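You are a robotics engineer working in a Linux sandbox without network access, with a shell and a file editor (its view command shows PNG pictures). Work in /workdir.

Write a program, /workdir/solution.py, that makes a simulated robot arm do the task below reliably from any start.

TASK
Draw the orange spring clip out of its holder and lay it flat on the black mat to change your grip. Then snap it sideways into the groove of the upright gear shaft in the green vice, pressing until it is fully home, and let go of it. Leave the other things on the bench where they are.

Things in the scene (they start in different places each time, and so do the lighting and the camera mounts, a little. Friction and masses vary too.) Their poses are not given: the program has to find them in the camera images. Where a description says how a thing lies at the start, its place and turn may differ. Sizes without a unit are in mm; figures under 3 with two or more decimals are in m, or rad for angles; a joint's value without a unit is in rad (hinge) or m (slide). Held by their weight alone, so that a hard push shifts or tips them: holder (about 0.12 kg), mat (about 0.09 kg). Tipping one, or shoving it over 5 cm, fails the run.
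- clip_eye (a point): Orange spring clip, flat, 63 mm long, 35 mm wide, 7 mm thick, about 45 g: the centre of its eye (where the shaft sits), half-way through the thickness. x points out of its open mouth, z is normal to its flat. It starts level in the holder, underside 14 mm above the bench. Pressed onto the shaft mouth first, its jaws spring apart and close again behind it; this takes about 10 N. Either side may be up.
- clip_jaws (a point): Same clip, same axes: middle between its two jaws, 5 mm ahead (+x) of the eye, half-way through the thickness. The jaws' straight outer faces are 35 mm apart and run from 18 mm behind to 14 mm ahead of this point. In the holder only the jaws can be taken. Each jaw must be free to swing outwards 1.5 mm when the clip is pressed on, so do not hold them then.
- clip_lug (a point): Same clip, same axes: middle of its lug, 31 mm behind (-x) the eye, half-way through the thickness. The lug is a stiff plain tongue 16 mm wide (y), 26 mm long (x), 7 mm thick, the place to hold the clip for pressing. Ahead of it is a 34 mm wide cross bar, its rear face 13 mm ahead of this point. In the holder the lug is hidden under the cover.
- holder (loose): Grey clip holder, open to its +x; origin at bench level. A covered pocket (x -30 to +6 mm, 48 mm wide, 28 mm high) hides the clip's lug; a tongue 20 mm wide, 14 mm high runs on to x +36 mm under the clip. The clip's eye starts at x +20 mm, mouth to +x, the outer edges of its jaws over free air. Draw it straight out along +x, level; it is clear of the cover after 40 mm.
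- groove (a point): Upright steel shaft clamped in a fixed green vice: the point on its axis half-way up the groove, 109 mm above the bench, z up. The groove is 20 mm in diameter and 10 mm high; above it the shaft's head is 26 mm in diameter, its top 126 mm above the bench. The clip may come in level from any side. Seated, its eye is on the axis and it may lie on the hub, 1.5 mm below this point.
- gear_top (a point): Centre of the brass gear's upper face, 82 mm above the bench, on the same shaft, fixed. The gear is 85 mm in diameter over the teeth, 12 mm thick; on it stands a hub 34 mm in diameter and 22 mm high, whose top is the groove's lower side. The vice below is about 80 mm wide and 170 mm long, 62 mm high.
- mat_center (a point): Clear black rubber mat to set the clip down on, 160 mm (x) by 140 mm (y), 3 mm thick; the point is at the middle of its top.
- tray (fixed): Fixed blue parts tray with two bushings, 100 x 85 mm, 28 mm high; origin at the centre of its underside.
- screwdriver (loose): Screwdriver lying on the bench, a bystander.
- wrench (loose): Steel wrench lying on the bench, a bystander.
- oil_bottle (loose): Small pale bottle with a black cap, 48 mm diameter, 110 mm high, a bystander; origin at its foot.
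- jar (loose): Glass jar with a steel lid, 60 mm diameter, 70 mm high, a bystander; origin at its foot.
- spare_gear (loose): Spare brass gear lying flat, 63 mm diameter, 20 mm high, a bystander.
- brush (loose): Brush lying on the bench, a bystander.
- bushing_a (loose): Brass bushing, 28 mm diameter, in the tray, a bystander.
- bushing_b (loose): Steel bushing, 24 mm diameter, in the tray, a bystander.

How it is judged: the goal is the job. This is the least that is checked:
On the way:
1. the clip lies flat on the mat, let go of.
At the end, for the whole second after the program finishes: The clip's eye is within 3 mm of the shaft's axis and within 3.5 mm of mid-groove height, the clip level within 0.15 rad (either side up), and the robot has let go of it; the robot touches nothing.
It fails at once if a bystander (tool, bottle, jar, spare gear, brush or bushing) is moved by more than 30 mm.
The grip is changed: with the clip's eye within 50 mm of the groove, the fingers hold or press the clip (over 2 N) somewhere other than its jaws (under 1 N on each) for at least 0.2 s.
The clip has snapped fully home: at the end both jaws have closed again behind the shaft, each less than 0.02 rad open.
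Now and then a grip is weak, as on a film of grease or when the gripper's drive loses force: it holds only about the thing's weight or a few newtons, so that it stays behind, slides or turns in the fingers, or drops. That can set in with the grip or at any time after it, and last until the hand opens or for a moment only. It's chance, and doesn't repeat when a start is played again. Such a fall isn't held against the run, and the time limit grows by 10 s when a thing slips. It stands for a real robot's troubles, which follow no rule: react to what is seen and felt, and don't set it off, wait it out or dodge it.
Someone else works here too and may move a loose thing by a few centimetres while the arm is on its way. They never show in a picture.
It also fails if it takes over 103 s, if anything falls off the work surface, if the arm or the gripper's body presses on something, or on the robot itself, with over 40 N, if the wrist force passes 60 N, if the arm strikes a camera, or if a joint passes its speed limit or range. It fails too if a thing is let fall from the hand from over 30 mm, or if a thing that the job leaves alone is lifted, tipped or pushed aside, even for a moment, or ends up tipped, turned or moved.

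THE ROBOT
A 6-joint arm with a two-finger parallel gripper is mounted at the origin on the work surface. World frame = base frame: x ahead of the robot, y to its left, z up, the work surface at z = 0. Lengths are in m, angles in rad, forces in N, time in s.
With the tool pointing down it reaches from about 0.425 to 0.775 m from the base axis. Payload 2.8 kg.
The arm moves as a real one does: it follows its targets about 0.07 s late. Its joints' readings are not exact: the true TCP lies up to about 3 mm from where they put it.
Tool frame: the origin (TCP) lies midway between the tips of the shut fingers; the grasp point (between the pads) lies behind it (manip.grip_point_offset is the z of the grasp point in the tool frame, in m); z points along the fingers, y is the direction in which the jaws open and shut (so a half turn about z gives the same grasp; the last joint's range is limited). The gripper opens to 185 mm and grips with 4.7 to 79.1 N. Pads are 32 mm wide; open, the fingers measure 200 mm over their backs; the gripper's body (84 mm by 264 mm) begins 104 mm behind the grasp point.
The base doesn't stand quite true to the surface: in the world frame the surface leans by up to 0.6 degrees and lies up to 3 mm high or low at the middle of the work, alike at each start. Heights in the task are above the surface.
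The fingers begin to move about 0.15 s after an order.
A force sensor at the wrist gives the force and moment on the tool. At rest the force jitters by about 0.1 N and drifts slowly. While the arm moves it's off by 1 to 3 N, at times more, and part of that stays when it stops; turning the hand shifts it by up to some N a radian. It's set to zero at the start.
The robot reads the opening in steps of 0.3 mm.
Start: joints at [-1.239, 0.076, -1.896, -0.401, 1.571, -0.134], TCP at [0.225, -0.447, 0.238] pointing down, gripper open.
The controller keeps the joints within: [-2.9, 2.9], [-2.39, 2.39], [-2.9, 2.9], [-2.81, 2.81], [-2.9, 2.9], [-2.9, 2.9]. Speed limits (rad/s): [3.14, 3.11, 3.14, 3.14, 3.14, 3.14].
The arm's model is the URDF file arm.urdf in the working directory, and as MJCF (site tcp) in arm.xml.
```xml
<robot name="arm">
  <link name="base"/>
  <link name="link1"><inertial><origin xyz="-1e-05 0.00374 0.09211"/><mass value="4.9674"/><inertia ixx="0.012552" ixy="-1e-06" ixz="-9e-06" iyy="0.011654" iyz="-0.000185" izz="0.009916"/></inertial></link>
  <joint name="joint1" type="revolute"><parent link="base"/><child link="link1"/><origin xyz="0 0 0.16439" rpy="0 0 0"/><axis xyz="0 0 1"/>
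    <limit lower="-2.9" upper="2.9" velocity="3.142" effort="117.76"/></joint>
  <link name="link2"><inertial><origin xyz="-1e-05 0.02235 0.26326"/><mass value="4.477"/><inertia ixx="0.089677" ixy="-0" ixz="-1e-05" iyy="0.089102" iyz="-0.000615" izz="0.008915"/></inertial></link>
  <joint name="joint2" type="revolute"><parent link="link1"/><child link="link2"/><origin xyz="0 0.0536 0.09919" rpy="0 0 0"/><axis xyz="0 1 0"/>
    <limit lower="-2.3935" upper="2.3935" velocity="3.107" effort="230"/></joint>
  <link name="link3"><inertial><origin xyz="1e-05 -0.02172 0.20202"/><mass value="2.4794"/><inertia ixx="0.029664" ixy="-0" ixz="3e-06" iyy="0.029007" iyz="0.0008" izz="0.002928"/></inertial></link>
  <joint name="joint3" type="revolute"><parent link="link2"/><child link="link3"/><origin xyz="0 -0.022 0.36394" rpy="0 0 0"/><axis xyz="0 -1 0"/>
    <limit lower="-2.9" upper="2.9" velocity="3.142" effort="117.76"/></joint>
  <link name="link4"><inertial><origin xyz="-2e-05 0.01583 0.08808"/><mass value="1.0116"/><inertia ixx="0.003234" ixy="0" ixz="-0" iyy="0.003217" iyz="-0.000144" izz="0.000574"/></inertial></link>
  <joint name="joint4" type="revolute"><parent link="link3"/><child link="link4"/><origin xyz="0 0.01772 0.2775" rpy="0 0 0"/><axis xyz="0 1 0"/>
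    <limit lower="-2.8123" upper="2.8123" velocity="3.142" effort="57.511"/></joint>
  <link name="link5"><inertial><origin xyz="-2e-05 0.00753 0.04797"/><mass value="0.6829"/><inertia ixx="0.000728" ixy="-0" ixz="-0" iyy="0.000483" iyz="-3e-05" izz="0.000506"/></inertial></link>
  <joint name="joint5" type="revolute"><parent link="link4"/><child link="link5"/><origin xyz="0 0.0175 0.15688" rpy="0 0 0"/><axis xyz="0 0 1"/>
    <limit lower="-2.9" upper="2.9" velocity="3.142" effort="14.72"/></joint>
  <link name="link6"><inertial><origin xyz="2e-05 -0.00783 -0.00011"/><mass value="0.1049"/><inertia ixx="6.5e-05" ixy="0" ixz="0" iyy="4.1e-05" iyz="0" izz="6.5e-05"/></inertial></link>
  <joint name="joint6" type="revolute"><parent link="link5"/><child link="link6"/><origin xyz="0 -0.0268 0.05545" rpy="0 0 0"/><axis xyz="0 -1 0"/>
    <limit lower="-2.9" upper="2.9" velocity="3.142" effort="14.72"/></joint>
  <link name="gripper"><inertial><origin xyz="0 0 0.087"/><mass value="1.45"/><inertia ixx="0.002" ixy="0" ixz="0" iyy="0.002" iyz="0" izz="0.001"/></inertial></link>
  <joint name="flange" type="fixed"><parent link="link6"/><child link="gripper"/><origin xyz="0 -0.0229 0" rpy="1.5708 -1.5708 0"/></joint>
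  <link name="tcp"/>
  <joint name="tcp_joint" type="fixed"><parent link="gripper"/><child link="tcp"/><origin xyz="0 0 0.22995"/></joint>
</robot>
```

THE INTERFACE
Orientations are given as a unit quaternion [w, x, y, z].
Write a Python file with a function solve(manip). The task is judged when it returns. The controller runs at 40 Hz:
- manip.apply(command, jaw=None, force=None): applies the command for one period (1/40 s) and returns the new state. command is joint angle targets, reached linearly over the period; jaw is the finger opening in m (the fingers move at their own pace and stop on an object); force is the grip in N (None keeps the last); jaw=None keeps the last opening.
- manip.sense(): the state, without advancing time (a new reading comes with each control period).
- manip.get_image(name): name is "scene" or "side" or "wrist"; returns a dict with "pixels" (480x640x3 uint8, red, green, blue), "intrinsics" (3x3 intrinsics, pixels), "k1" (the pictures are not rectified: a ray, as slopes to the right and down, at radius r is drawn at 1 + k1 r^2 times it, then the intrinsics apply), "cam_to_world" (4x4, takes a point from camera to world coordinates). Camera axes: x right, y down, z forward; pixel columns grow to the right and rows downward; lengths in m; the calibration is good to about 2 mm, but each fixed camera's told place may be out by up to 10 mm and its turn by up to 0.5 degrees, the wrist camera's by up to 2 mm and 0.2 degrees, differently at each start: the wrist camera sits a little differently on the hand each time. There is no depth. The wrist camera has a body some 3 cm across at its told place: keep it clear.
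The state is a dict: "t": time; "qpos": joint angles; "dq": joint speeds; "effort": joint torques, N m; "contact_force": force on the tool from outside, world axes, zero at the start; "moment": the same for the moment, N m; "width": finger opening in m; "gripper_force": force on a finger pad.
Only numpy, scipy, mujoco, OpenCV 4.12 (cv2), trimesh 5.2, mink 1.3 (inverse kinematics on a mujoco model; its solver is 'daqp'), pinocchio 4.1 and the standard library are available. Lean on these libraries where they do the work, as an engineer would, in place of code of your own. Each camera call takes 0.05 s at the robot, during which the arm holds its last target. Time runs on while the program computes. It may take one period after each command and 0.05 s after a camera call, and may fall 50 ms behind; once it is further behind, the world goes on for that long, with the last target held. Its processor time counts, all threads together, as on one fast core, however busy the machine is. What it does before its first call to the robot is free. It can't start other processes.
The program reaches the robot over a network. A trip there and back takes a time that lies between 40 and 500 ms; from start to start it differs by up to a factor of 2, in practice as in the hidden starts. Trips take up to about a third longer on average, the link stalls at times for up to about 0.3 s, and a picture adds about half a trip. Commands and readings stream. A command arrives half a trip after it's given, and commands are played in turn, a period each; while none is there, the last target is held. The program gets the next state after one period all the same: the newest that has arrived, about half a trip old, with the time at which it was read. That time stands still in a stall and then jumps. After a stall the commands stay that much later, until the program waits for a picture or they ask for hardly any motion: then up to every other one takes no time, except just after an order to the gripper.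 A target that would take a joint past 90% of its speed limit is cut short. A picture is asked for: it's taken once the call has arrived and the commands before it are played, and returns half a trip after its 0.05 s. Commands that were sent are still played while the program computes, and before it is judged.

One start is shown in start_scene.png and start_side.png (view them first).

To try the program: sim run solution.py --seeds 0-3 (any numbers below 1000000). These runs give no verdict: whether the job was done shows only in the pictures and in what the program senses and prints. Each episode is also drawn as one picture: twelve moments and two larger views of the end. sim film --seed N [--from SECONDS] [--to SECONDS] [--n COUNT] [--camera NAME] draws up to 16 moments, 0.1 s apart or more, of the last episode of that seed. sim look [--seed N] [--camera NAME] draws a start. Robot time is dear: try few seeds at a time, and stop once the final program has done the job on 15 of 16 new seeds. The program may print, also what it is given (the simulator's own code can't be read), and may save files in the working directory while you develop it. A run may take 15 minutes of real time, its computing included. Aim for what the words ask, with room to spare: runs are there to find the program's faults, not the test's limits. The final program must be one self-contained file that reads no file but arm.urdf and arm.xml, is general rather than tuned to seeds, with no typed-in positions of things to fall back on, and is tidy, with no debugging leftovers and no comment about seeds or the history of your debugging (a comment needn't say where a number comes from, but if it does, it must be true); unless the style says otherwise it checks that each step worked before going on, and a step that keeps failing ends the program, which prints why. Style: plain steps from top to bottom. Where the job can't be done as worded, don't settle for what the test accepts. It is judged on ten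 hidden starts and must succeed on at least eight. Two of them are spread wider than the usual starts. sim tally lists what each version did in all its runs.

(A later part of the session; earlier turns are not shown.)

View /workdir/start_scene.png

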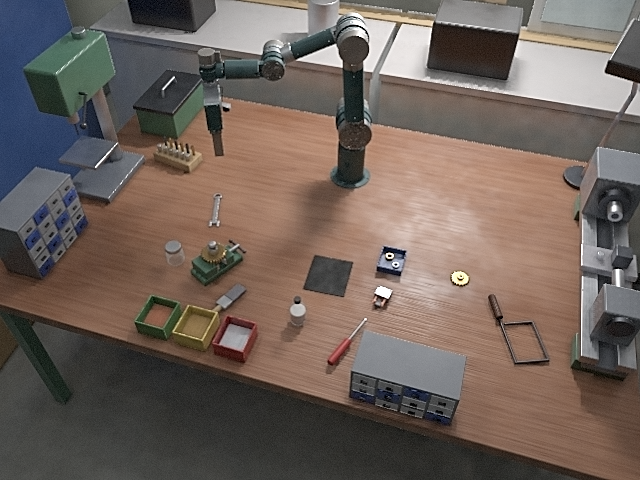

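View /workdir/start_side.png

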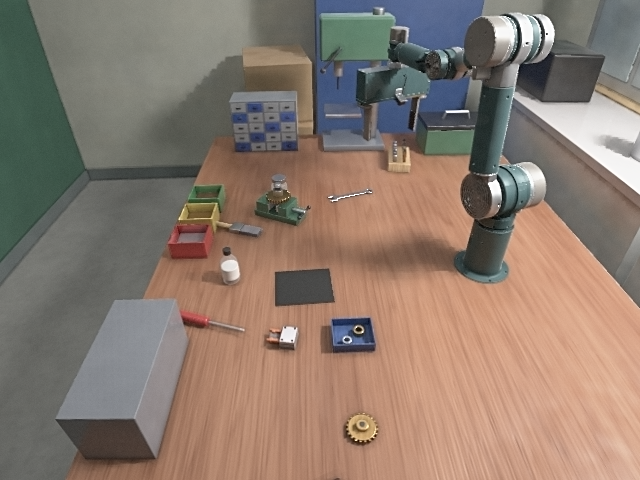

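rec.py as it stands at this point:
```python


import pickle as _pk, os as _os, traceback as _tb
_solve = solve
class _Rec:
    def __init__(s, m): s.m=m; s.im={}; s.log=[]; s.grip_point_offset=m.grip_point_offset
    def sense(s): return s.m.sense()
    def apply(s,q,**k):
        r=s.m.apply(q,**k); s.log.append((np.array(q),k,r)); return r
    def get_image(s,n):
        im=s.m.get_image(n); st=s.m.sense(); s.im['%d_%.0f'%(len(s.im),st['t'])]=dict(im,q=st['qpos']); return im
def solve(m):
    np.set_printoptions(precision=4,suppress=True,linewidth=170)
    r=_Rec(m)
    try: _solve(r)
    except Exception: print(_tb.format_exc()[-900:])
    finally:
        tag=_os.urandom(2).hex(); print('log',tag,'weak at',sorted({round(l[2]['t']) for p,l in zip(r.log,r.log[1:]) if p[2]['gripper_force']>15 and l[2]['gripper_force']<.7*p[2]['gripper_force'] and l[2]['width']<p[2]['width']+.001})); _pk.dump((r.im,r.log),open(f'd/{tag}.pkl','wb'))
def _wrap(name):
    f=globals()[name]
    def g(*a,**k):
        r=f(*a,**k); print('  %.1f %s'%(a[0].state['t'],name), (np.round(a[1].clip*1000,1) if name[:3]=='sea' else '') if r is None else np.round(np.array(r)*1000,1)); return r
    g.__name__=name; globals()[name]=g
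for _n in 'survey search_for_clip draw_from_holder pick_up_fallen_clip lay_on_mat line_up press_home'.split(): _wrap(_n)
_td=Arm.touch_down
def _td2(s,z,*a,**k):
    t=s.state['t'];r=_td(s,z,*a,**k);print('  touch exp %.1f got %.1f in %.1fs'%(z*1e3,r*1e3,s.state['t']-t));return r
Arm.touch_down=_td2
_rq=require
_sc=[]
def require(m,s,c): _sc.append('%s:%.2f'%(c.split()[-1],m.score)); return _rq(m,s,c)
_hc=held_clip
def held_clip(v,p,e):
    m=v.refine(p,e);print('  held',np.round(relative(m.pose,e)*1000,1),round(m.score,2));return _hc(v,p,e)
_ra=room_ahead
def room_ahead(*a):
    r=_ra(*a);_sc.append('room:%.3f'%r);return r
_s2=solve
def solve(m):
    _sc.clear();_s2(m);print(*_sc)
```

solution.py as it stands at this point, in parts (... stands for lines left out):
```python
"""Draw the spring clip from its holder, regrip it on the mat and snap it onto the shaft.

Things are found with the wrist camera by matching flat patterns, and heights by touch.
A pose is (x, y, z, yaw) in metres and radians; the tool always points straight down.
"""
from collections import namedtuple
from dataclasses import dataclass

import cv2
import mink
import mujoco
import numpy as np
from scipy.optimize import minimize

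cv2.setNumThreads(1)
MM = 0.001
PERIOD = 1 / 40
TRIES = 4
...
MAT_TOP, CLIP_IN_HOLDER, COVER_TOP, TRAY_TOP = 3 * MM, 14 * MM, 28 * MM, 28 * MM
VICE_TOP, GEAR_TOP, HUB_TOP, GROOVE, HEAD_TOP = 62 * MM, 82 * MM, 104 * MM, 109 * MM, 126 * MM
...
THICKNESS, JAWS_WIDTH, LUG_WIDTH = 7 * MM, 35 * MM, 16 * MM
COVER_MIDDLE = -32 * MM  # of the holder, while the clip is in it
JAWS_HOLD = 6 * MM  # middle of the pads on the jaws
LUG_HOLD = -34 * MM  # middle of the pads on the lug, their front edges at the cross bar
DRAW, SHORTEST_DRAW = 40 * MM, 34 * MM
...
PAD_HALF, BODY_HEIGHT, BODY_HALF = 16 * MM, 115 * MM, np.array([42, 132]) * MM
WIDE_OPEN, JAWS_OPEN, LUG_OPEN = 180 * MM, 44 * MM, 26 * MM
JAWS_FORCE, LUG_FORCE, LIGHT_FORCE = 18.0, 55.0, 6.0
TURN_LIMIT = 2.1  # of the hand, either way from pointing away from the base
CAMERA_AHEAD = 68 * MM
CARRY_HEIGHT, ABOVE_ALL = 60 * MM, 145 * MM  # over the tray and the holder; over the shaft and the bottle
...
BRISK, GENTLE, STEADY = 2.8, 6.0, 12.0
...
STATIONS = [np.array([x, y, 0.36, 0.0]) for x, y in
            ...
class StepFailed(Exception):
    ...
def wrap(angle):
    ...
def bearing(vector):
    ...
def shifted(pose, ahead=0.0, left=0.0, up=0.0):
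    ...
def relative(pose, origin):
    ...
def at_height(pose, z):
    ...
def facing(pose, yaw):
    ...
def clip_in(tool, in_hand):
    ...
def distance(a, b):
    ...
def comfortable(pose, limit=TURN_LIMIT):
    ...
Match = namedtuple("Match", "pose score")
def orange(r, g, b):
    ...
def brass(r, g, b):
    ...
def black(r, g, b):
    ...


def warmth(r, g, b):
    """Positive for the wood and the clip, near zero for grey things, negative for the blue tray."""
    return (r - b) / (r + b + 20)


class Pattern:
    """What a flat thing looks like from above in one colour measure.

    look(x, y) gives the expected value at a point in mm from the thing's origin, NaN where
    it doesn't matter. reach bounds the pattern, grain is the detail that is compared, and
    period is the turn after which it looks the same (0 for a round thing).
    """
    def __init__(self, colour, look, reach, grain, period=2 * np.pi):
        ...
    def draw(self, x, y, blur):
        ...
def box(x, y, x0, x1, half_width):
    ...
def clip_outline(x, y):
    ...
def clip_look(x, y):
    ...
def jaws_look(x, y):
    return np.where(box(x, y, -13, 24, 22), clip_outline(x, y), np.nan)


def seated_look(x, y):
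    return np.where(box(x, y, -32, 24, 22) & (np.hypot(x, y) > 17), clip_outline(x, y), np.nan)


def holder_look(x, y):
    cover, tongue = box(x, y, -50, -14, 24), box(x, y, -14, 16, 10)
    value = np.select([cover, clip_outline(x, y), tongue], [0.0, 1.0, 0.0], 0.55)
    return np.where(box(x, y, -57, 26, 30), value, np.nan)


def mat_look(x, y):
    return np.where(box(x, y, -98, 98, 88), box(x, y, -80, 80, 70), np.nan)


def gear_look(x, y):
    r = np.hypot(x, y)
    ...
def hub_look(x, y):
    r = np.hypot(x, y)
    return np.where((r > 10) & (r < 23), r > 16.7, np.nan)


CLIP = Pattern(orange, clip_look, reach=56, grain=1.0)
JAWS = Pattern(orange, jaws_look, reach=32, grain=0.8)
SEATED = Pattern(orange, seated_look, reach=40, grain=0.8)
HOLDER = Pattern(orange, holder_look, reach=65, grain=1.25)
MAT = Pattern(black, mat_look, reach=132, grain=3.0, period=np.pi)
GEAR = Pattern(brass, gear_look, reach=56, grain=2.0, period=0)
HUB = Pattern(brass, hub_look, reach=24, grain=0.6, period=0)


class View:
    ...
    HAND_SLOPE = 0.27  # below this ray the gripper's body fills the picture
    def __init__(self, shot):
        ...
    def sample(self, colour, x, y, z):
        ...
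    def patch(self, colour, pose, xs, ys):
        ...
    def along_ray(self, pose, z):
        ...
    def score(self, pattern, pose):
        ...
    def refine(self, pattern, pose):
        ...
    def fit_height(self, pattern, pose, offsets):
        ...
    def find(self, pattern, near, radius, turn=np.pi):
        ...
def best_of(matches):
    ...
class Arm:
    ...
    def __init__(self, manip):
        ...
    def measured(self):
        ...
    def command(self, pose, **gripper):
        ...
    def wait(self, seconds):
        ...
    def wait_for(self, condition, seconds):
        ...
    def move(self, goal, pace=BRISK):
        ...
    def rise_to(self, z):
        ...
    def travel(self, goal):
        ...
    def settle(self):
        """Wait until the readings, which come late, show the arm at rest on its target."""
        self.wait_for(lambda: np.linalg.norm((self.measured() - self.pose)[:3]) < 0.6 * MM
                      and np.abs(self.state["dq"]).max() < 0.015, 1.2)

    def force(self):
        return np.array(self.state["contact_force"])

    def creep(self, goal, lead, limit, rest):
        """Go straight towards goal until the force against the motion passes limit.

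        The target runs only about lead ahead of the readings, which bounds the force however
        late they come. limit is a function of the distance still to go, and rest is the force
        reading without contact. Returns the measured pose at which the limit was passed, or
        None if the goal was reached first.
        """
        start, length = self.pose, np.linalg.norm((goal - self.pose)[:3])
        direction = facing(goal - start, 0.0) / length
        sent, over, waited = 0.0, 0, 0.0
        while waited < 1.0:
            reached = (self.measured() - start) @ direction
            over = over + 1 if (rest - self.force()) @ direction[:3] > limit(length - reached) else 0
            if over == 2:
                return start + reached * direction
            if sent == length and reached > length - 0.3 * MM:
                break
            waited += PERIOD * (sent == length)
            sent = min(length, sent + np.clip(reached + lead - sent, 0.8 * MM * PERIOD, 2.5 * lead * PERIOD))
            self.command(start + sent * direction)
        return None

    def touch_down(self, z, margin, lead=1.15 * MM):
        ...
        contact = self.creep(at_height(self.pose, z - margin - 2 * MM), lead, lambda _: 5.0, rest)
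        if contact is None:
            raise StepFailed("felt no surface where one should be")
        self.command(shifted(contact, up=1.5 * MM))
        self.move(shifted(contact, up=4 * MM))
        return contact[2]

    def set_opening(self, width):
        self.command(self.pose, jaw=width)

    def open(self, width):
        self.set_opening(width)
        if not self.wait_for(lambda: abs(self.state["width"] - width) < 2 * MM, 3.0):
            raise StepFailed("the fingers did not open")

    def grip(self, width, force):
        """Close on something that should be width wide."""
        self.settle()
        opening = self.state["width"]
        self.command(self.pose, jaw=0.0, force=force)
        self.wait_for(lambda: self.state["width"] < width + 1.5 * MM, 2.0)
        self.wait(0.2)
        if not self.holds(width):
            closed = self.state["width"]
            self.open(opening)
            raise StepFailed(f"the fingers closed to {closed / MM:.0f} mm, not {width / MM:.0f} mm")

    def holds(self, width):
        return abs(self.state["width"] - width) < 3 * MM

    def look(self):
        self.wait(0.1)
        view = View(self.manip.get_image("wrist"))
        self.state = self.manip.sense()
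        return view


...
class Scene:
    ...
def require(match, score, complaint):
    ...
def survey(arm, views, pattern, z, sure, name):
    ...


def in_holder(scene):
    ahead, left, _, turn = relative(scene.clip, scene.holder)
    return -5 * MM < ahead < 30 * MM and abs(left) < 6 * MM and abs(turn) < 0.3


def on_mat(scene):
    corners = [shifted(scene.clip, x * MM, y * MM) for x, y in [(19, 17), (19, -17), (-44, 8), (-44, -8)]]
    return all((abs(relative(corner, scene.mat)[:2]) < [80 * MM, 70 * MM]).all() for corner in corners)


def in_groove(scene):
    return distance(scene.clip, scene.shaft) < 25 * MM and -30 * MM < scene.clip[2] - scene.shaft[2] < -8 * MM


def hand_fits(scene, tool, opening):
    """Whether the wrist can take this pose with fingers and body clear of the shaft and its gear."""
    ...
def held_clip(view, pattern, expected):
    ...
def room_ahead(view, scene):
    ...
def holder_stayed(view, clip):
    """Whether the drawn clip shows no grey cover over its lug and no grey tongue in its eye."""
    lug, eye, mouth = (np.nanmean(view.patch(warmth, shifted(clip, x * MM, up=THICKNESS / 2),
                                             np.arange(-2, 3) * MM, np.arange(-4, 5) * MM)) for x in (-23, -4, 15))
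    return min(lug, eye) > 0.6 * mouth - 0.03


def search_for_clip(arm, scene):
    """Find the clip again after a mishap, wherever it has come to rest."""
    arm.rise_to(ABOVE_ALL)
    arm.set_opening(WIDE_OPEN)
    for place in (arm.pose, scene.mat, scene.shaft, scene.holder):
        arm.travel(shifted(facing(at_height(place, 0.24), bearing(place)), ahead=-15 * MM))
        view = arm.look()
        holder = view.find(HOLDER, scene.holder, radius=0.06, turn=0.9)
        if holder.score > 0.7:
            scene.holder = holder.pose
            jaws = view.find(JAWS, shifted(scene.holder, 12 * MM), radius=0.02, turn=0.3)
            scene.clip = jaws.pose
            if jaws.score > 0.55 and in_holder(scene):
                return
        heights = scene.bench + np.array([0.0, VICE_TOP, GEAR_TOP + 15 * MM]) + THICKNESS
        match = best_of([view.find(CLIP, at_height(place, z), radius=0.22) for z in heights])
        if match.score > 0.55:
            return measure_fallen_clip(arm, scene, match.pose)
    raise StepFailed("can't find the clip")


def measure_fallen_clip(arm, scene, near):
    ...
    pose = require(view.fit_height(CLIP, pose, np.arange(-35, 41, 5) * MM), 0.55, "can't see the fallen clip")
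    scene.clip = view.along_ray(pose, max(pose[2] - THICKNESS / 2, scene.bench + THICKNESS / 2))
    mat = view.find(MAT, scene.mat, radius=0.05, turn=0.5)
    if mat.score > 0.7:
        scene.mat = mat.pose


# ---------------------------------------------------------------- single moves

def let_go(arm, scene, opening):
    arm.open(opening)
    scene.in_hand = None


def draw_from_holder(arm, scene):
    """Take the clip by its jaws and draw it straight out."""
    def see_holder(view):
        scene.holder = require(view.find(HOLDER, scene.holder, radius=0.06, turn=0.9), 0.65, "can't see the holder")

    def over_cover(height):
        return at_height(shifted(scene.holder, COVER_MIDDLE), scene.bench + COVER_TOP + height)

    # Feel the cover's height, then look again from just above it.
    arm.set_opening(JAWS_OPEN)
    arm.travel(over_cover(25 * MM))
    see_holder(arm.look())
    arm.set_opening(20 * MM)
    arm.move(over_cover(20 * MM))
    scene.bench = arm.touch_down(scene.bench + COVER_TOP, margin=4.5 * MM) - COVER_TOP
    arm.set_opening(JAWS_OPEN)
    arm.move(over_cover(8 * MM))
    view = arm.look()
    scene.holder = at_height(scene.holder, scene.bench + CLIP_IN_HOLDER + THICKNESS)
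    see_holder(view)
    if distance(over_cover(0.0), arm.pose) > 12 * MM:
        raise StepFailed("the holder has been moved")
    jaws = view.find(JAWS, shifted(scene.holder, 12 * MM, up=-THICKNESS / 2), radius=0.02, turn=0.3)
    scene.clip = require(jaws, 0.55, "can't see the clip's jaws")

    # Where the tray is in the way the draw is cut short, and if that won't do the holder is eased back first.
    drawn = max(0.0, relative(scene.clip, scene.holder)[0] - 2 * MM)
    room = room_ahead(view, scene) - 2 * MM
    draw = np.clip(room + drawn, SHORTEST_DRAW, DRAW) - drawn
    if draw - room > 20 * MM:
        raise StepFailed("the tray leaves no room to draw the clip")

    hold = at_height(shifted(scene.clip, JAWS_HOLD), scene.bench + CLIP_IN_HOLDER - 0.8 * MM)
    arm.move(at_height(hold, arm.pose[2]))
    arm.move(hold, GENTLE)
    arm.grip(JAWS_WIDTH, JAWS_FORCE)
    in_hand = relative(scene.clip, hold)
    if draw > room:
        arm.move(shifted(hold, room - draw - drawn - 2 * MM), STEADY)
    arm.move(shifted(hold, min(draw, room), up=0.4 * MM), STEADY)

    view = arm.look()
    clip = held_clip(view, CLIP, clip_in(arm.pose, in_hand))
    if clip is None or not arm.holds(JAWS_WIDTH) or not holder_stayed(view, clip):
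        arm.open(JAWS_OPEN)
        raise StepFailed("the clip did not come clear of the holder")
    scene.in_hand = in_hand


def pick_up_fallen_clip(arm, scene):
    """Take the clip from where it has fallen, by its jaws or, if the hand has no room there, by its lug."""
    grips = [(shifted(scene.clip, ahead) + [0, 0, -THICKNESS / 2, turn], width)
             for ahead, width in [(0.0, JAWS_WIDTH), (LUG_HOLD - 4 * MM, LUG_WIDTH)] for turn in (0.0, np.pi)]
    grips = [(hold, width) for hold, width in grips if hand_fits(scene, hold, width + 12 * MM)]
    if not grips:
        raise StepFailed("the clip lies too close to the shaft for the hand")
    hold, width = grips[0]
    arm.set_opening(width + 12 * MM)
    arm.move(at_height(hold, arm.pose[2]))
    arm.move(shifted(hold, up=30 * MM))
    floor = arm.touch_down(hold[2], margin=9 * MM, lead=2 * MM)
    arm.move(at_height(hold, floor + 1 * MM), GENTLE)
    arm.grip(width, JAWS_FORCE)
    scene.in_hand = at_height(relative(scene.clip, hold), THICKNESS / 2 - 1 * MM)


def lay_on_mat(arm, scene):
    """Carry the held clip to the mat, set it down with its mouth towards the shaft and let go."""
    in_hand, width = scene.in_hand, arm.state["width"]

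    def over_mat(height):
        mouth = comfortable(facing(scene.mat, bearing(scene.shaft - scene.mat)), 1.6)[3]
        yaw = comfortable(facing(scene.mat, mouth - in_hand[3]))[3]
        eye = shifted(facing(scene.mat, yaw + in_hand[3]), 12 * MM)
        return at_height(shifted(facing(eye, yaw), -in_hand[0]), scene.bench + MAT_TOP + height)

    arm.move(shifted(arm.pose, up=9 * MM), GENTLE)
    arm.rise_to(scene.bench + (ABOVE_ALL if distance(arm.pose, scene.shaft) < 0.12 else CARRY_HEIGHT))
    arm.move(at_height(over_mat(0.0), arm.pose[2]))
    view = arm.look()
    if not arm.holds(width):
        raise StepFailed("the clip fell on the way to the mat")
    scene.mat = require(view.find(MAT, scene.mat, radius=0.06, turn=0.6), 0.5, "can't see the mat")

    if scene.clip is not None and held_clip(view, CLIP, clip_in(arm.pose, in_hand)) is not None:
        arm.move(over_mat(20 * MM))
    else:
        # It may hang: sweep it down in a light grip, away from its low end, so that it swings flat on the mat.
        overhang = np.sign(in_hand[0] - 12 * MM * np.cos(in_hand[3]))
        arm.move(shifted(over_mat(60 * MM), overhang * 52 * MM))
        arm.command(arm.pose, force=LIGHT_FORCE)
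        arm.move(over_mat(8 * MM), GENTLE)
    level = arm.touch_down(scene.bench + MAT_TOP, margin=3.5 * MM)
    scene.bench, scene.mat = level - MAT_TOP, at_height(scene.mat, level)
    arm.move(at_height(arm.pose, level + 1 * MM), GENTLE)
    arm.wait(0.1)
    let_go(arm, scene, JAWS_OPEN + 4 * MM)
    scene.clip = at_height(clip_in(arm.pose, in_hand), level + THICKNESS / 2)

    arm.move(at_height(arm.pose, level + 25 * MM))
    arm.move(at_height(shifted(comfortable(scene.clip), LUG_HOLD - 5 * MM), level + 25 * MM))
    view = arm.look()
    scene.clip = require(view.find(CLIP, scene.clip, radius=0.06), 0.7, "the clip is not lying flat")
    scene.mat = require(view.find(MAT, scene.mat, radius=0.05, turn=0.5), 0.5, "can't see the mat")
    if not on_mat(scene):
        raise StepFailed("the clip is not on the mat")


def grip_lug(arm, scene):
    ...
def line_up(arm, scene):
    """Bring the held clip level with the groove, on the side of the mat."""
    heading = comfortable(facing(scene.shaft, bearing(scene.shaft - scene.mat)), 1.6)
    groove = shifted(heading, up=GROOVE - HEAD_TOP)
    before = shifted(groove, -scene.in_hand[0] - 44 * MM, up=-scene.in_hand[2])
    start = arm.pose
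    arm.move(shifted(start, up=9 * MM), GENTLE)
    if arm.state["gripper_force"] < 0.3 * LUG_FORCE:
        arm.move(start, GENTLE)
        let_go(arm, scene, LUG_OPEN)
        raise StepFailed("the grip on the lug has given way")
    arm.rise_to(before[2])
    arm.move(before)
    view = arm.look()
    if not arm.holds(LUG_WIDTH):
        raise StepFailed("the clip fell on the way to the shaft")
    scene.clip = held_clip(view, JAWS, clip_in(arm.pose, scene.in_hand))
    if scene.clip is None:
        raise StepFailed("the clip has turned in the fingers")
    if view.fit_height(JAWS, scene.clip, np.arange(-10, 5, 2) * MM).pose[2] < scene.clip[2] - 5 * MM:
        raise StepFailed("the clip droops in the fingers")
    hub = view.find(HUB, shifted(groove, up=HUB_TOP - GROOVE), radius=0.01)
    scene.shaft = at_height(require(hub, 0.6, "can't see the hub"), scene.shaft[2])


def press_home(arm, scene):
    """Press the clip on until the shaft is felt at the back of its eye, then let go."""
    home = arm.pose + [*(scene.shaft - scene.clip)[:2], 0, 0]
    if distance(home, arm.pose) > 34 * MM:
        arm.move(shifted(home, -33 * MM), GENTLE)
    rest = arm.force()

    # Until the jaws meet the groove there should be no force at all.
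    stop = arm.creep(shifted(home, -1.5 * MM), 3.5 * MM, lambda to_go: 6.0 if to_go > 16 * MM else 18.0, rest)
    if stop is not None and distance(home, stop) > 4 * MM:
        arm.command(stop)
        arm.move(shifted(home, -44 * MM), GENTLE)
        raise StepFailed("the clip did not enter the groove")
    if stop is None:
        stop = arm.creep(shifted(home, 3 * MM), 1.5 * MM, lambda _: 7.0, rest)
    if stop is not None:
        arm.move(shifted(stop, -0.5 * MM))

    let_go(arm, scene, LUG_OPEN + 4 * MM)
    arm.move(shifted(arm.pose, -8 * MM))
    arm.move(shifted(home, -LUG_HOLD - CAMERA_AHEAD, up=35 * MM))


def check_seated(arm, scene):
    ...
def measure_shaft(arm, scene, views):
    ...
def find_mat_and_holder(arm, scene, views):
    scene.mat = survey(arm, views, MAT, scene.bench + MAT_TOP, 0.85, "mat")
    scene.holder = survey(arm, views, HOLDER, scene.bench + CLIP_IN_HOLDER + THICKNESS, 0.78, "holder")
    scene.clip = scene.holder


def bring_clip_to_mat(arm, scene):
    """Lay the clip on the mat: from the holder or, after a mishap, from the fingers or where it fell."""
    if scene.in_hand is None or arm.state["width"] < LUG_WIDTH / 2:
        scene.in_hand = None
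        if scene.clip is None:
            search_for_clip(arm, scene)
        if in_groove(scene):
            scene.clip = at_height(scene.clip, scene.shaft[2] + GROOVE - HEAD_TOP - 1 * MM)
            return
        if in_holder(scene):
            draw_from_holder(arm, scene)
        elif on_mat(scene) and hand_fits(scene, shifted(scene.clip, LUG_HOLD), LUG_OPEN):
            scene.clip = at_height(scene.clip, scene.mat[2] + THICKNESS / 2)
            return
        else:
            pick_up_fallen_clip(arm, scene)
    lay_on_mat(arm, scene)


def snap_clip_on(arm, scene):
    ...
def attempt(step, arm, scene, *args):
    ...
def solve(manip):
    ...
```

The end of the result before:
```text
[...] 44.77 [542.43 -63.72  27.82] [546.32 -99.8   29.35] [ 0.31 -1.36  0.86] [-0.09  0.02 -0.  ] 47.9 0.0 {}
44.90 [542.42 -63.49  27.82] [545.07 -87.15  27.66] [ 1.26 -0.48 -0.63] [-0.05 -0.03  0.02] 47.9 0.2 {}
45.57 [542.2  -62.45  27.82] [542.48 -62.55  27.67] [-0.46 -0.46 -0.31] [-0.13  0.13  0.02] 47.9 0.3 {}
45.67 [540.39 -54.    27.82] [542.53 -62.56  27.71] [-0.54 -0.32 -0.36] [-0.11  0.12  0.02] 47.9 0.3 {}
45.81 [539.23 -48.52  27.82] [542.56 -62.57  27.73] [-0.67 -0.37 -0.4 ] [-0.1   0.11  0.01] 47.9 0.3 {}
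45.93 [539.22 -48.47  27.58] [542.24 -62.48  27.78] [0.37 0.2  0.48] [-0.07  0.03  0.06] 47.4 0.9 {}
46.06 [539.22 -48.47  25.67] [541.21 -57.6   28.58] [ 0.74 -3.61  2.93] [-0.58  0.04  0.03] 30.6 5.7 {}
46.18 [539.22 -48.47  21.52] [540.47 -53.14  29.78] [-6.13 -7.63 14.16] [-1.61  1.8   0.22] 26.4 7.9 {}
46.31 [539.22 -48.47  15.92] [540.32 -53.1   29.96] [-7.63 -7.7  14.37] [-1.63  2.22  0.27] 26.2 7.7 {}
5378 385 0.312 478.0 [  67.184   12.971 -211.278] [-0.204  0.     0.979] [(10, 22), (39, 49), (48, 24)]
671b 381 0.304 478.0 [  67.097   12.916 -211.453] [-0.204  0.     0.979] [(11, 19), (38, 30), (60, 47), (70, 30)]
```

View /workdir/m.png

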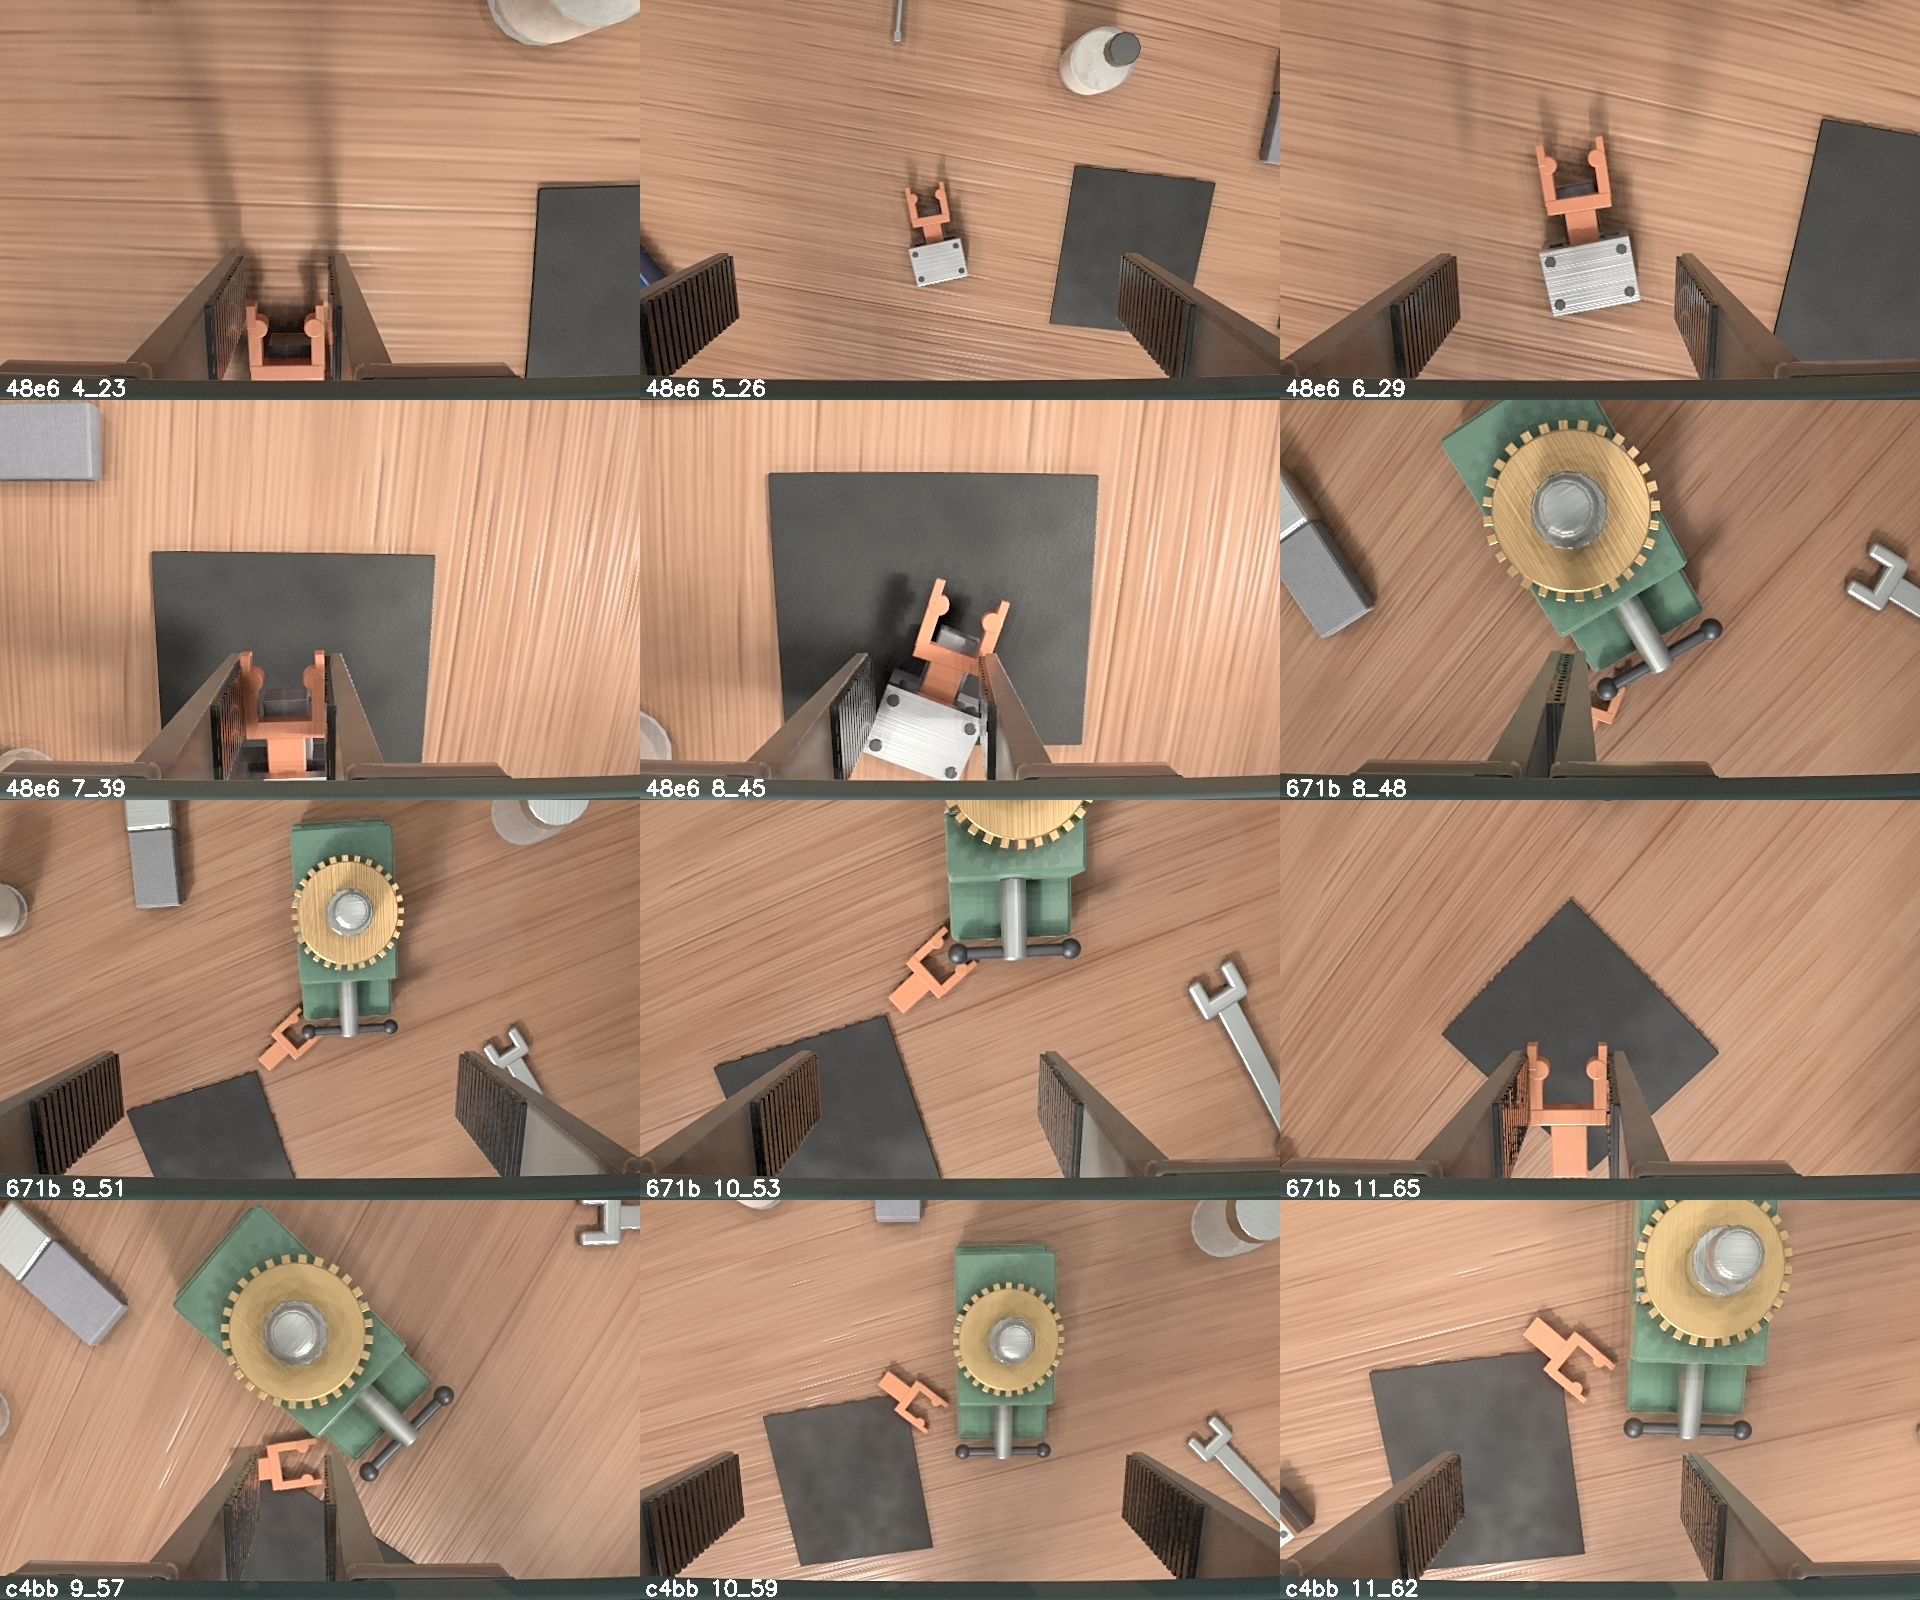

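```bash
cd /workdir; python - <<'E'
s=open('solution.py').read()
def rep(a,b):
    global s
    assert s.count(a)==1,a
    s=s.replace(a,b)
def between(a,b,new):
    global s
    i=s.index(a);j=s.index(b,i);s=s[:i]+new+s[j:]
rep("from dataclasses import dataclass\n","from dataclasses import dataclass\nfrom functools import partial\n")
between("def holder_look","def mat_look",'''def holder_look(x, y, drawn):
    cover, tongue = box(x, y, -50, -14, 24), box(x, y, -14, 16, 10)
    value = np.select([cover, clip_outline(x - drawn, y), tongue], [0.0, 1.0, 0.0], 0.55)
    return np.where(box(x, y, -57, 26 + drawn, 30), value, np.nan)


''')
rep("HOLDER = Pattern(orange, holder_look, reach=65, grain=1.25)","HOLDERS = [Pattern(orange, partial(holder_look, drawn=drawn), reach=65, grain=1.25) for drawn in range(0, 31, 5)]")
rep("survey(arm, views, HOLDER,","survey(arm, views, HOLDERS[0],")
rep('''class Pattern:''','''def redness(r, g, b):
    """Positive for the wood in light and shade, near or below zero for the vice, the tray and steel."""
    return (r - g) / (r + g + 20)


class Pattern:''')
# creep with a predicate
between("    def creep(","    def set_opening",'''    def creep(self, goal, lead, rest, enough):
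        """Go straight towards goal until enough(push, way_to_go) holds for two readings.

        push is the force against the motion, over the contact-free reading rest. The target runs
        only about lead ahead of the readings, which bounds the force however late they come.
        Returns the measured pose at the stop, or None if the goal was reached first.
        """
        start, length = self.pose, np.linalg.norm((goal - self.pose)[:3])
        direction = facing(goal - start, 0.0) / length
        sent, streak, waited = 0.0, 0, 0.0
        while waited < 1.0:
            reached = (self.measured() - start) @ direction
            streak = streak + 1 if enough((rest - self.force()) @ direction[:3], length - reached) else 0
            if streak == 2:
                return start + reached * direction
            if sent == length and reached > length - 0.3 * MM:
                break
            waited += PERIOD * (sent == length)
            sent = min(length, sent + np.clip(reached + lead - sent, 0.8 * MM * PERIOD, 2.5 * lead * PERIOD))
            self.command(start + sent * direction)
        return None

    def touch_down(self, z, margin):
        """Feel for a surface expected within margin of height z, lift clear of it and return its height."""
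        rest = self.force()
        self.move(at_height(self.pose, z + margin), GENTLE)
        contact = self.creep(at_height(self.pose, z - margin - 2 * MM), 1.15 * MM, rest, lambda push, _: push > 5)
        if contact is None:
            raise StepFailed("felt no surface where one should be")
        self.command(shifted(contact, up=1.5 * MM))
        self.move(shifted(contact, up=4 * MM))
        return contact[2]

''')
between("    def grip(self","    def look(self",'''    def grip(self, width, force, slack=3 * MM):
        """Close on something that should be width wide, or up to slack less."""
        self.settle()
        opening = self.state["width"]
        self.command(self.pose, jaw=0.0, force=force)
        self.wait_for(lambda: self.state["width"] < width + 1.5 * MM, 2.0)
        self.wait(0.2 + 5 * slack)
        closed = self.state["width"]
        if not -slack < closed - width < 3 * MM:
            self.open(opening)
            raise StepFailed(f"the fingers closed to {closed / MM:.0f} mm, not {width / MM:.0f} mm")

    def is_empty(self):
        return self.state["width"] < 4 * MM

''')
rep("if not arm.holds(width):","if arm.is_empty():")
rep("if not arm.holds(LUG_WIDTH):","if arm.is_empty():")
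rep("not arm.holds(JAWS_WIDTH)","arm.is_empty()")
rep('''in_hand, width = scene.in_hand, arm.state["width"]''','in_hand = scene.in_hand')
rep('''arm.state["width"] < LUG_WIDTH / 2''','arm.is_empty()')
between("    # Until the jaws meet","    if stop is not None and","""    def gone_wrong(push, way_to_go):
        # Until the jaws meet the groove there should be no force at all.
        return arm.is_empty() or push > (6 if way_to_go > 16 * MM else 18)

    stop = arm.creep(shifted(home, -1.5 * MM), 3.5 * MM, rest, gone_wrong)
""")
rep("1.5 * MM, lambda _: 7.0, rest)","1.5 * MM, rest, lambda push, _: push > 7)")
between("def on_mat(scene)","def in_groove",'''def over_mat(scene, pose):
    return (abs(relative(pose, scene.mat)[:2]) < [80 * MM, 70 * MM]).all()


def on_mat(scene):
    corners = [(19, 17), (19, -17), (-44, 8), (-44, -8)]
    return all(over_mat(scene, shifted(scene.clip, x * MM, y * MM)) for x, y in corners)


''')
s=s.replace("    def over_mat(height):","    def hand_at(height):").replace("over_mat(0.0)","hand_at(0.0)").replace("over_mat(20 * MM)","hand_at(20 * MM)").replace("over_mat(60 * MM)","hand_at(60 * MM)").replace("over_mat(8 * MM)","hand_at(8 * MM)")
rep("return at_height(shifted(facing(eye, yaw), -in_hand[0]), scene","return at_height(shifted(facing(eye, yaw), *-in_hand[:2]), scene")
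between("def search_for_clip","# ---------------------------------------------------------------- single moves",'''def see_holder(view, scene):
    """Update the holder's pose if it is in sight with the clip in it, fully or partly drawn."""
    match = view.find(HOLDERS[0], scene.holder, radius=0.06, turn=0.9)
    if match.score < 0.82:
        match = best_of([match] + [view.find(drawn, scene.holder, radius=0.06, turn=0.9) for drawn in HOLDERS[1:]])
    if match.score < 0.7:
        return False
    scene.holder = match.pose
    jaws = view.find(JAWS, shifted(scene.holder, 15 * MM, up=-THICKNESS / 2), radius=0.02, turn=0.4)
    scene.clip = jaws.pose
    return jaws.score > 0.5 and in_holder(scene)


def search_for_clip(arm, scene):
    """Find the clip again after a mishap, wherever it has come to rest. Returns the last view of it."""
    arm.rise_to(ABOVE_ALL)
    arm.set_opening(WIDE_OPEN)
    for place in (arm.pose, scene.mat, scene.shaft, scene.holder):
        arm.travel(shifted(facing(at_height(place, 0.24), bearing(place)), ahead=-15 * MM))
        view = arm.look()
        if distance(place, scene.holder) < 0.15 and see_holder(view, scene):
            return view
        heights = scene.bench + np.array([0.0, VICE_TOP, GEAR_TOP + 15 * MM]) + THICKNESS
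        match = best_of([view.find(CLIP, at_height(place, z), radius=0.22) for z in heights])
        if match.score > 0.55:
            return measure_fallen_clip(arm, scene, match.pose)
    raise StepFailed("can't find the clip")


def measure_fallen_clip(arm, scene, near):
    """Get the clip's pose and height from close by. Returns the view."""
    z = max(near[2] + 55 * MM, scene.shaft[2] + 12 * MM if distance(near, scene.shaft) < 0.2 else 0.0)
    arm.set_opening(120 * MM)
    arm.travel(at_height(shifted(facing(near, bearing(near)), -45 * MM), z))
    view = arm.look()
    if distance(near, scene.holder) < 0.1 and see_holder(view, scene):
        return view
    mat = view.find(MAT, scene.mat, radius=0.05, turn=0.5)
    if mat.score > 0.7:
        scene.mat = mat.pose
    pose = view.find(CLIP, near, radius=0.04, turn=0.5).pose
    pose = require(view.fit_height(CLIP, pose, np.arange(-35, 41, 5) * MM), 0.55, "can't see the fallen clip")
    floor = pose[2] - THICKNESS
    scene.clip = view.along_ray(pose, (floor if floor > scene.bench + 25 * MM else scene.bench) + THICKNESS / 2)
    return view


def choose_grip(view, scene):
    """A pose for the fingers about the fallen clip, and the clip's width between them.

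    A square grip on the jaws is best; beside the vice it may have to be on the lug, or askew.
    """
    solid = CLIP.values > 0.5
    along, across = np.arange(-19, 20, 2) * MM, np.arange(3, 19, 2) * MM
    grips = []
    for ahead in (0.0, LUG_HOLD - 4 * MM):
        for turn in np.arange(-12, 12) * np.pi / 12:
            c, s, x, y = np.cos(turn), np.sin(turn), CLIP.x[solid] - ahead, CLIP.y[solid]
            sides = (c * y - s * x)[abs(c * x + s * y) < PAD_HALF + 2 * MM]
            width = np.ptp(sides) + 1 * MM
            hold = shifted(shifted(scene.clip, ahead) + [0, 0, 0, turn], 0.0, sides.min() + width / 2, -THICKNESS / 2)
            if abs(s) > 0.9 or not hand_fits(scene, hold, width + 12 * MM):
                continue
            clutter = 0.0
            for side in (1, -1):
                if hold[2] < scene.bench + 25 * MM and not over_mat(scene, shifted(hold, 0.0, side * width)):
                    floor = view.patch(redness, hold, along, side * (width / 2 + across))
                    clutter = max(clutter, np.mean(floor < 0.035))
            grips.append((8 * clutter + abs(s) + 0.1 * (ahead != 0) + 0.05 * (c < 0), clutter, hold, width))
    grips = [grip for grip in grips if grip[1] < 0.3]
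    if not grips:
        raise StepFailed("the clip lies where the hand has no room to take it")
    return min(grips, key=lambda grip: grip[0])[2:]


''')
between("    def see_holder(view):","    def over_cover","")
rep("    see_holder(arm.look())\n",'''    if not see_holder(arm.look(), scene):
        raise StepFailed("can't see the clip in the holder")
''')
between("    see_holder(view)\n","\n    # Where the tray",'''    if not see_holder(view, scene) or distance(over_cover(0.0), arm.pose) > 12 * MM:
        raise StepFailed("the holder has been moved")
''')
between("def pick_up_fallen_clip","def lay_on_mat",'''def pick_up_fallen_clip(arm, scene, view):
    hold, width = choose_grip(view, scene)
    on_bench = hold[2] < scene.bench + 25 * MM
    arm.set_opening(width + 12 * MM)
    arm.move(at_height(hold, arm.pose[2]))
    arm.move(shifted(hold, up=30 * MM))
    floor = arm.touch_down(hold[2] + 1.5 * MM, margin=(4.5 if on_bench else 9) * MM)
    arm.move(at_height(hold, floor + 1 * MM), GENTLE)
    arm.grip(width, JAWS_FORCE, slack=width - 5 * MM)
    scene.in_hand = at_height(relative(scene.clip, hold), THICKNESS / 2 - 1 * MM)


''')
rep('''        if scene.clip is None:
            search_for_clip(arm, scene)
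''','''        view = search_for_clip(arm, scene) if scene.clip is None else None
''')
rep("pick_up_fallen_clip(arm, scene)\n","pick_up_fallen_clip(arm, scene, view)\n")
open('solution.py','w').write(s)
r=open('rec.py').read()
r=r.replace("(np.round(a[1].clip*1000,1) if name[:3]=='sea' else '') if r is None else","np.round(a[1].clip*1000,1) if name[:3]=='sea' else '' if r is None else")
r+='''_cg=choose_grip
def choose_grip(v,sc):
    h,w=_cg(v,sc);print('  grip',np.round(relative(h,sc.clip)*1000),round(w*1000));return h,w
'''
open('rec.py','w').write(r)
E
cat > t5.py <<'E'
from solution import *
import pickle,time
np.set_printoptions(precision=3,suppress=True)
im=pickle.load(open('d/48e6.pkl','rb'))[0];ks=list(im)
for i in (2,3,5,6):
    v=View(im[ks[i]]);sc=Scene(holder=np.array([.522,.1,.0204,-.07]));t=time.time();print(see_holder(v,sc),time.time()-t,sc.holder,relative(sc.clip,sc.holder),[round(v.find(p,sc.holder,.06,.9).score,2) for p in HOLDERS])
for f,i,sh,clip,mat in [('c4bb',11,[.5613,-.2009,.125,0],[.52,-.1142,.0022,3.776],[.482,.0,.002,3.04]),('671b',10,[.6033,-.2814,.125,0],[.5185,-.2016,.0017,5.077],[.4256,-.075,.002,-.075])]:
    im=pickle.load(open(f'd/{f}.pkl','rb'))[0];v=View(list(im.values())[i]);sc=Scene(-.001,np.array(sh),v.find(MAT,np.array(mat),.06,.5).pose,None,np.array(clip))
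    t=time.time();h,w=choose_grip(v,sc);print(relative(h,sc.clip),w,time.time()-t)
# an empty holder must not pass
im=pickle.load(open('d/5378.pkl','rb'))[0];ks=list(im);print(ks)
for i in (6,7):
    v=View(im[ks[i]]);sc=Scene(holder=np.array([.506,.025,.02,.04]));print(see_holder(v,sc),[round(v.find(p,sc.holder,.06,.9).score,2) for p in HOLDERS])
E
python t5.py
```

```text
True 0.03621864318847656 [0.521 0.101 0.02  0.009] [ 0.     0.    -0.003  0.025] [np.float64(0.92), np.float64(0.89), np.float64(0.78), np.float64(0.72), np.float64(0.68), np.float64(0.64), np.float64(0.66)]
True 0.028119802474975586 [0.522 0.1   0.02  0.032] [ 0.     0.    -0.003 -0.   ] [np.float64(0.89), np.float64(0.87), np.float64(0.77), np.float64(0.7), np.float64(0.66), np.float64(0.64), np.float64(0.69)]
True 0.16106724739074707 [0.538 0.107 0.02  0.36 ] [ 0.02   0.    -0.003 -0.008] [np.float64(0.65), np.float64(0.65), np.float64(0.75), np.float64(0.84), np.float64(0.91), np.float64(0.9), np.float64(0.82)]
True 0.15830063819885254 [0.538 0.107 0.02  0.356] [ 0.02   0.    -0.003 -0.003] [np.float64(0.63), np.float64(0.67), np.float64(0.77), np.float64(0.84), np.float64(0.91), np.float64(0.91), np.float64(0.81)]
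[-0.036 -0.006 -0.004  0.262] 0.0323950789200973 0.004803180694580078
[-0.     0.    -0.004  0.   ] 0.035 0.006642580032348633
['0_2', '1_5', '2_14', '3_18', '4_24', '5_28', '6_30', '7_33', '8_44', '9_51', '10_59', '11_61', '12_70', '13_80']
True [np.float64(0.57), np.float64(0.59), np.float64(0.6), np.float64(0.61), np.float64(0.66), np.float64(0.76), np.float64(0.79)]
True [np.float64(0.63), np.float64(0.59), np.float64(0.61), np.float64(0.62), np.float64(0.67), np.float64(0.78), np.float64(0.83)]
```

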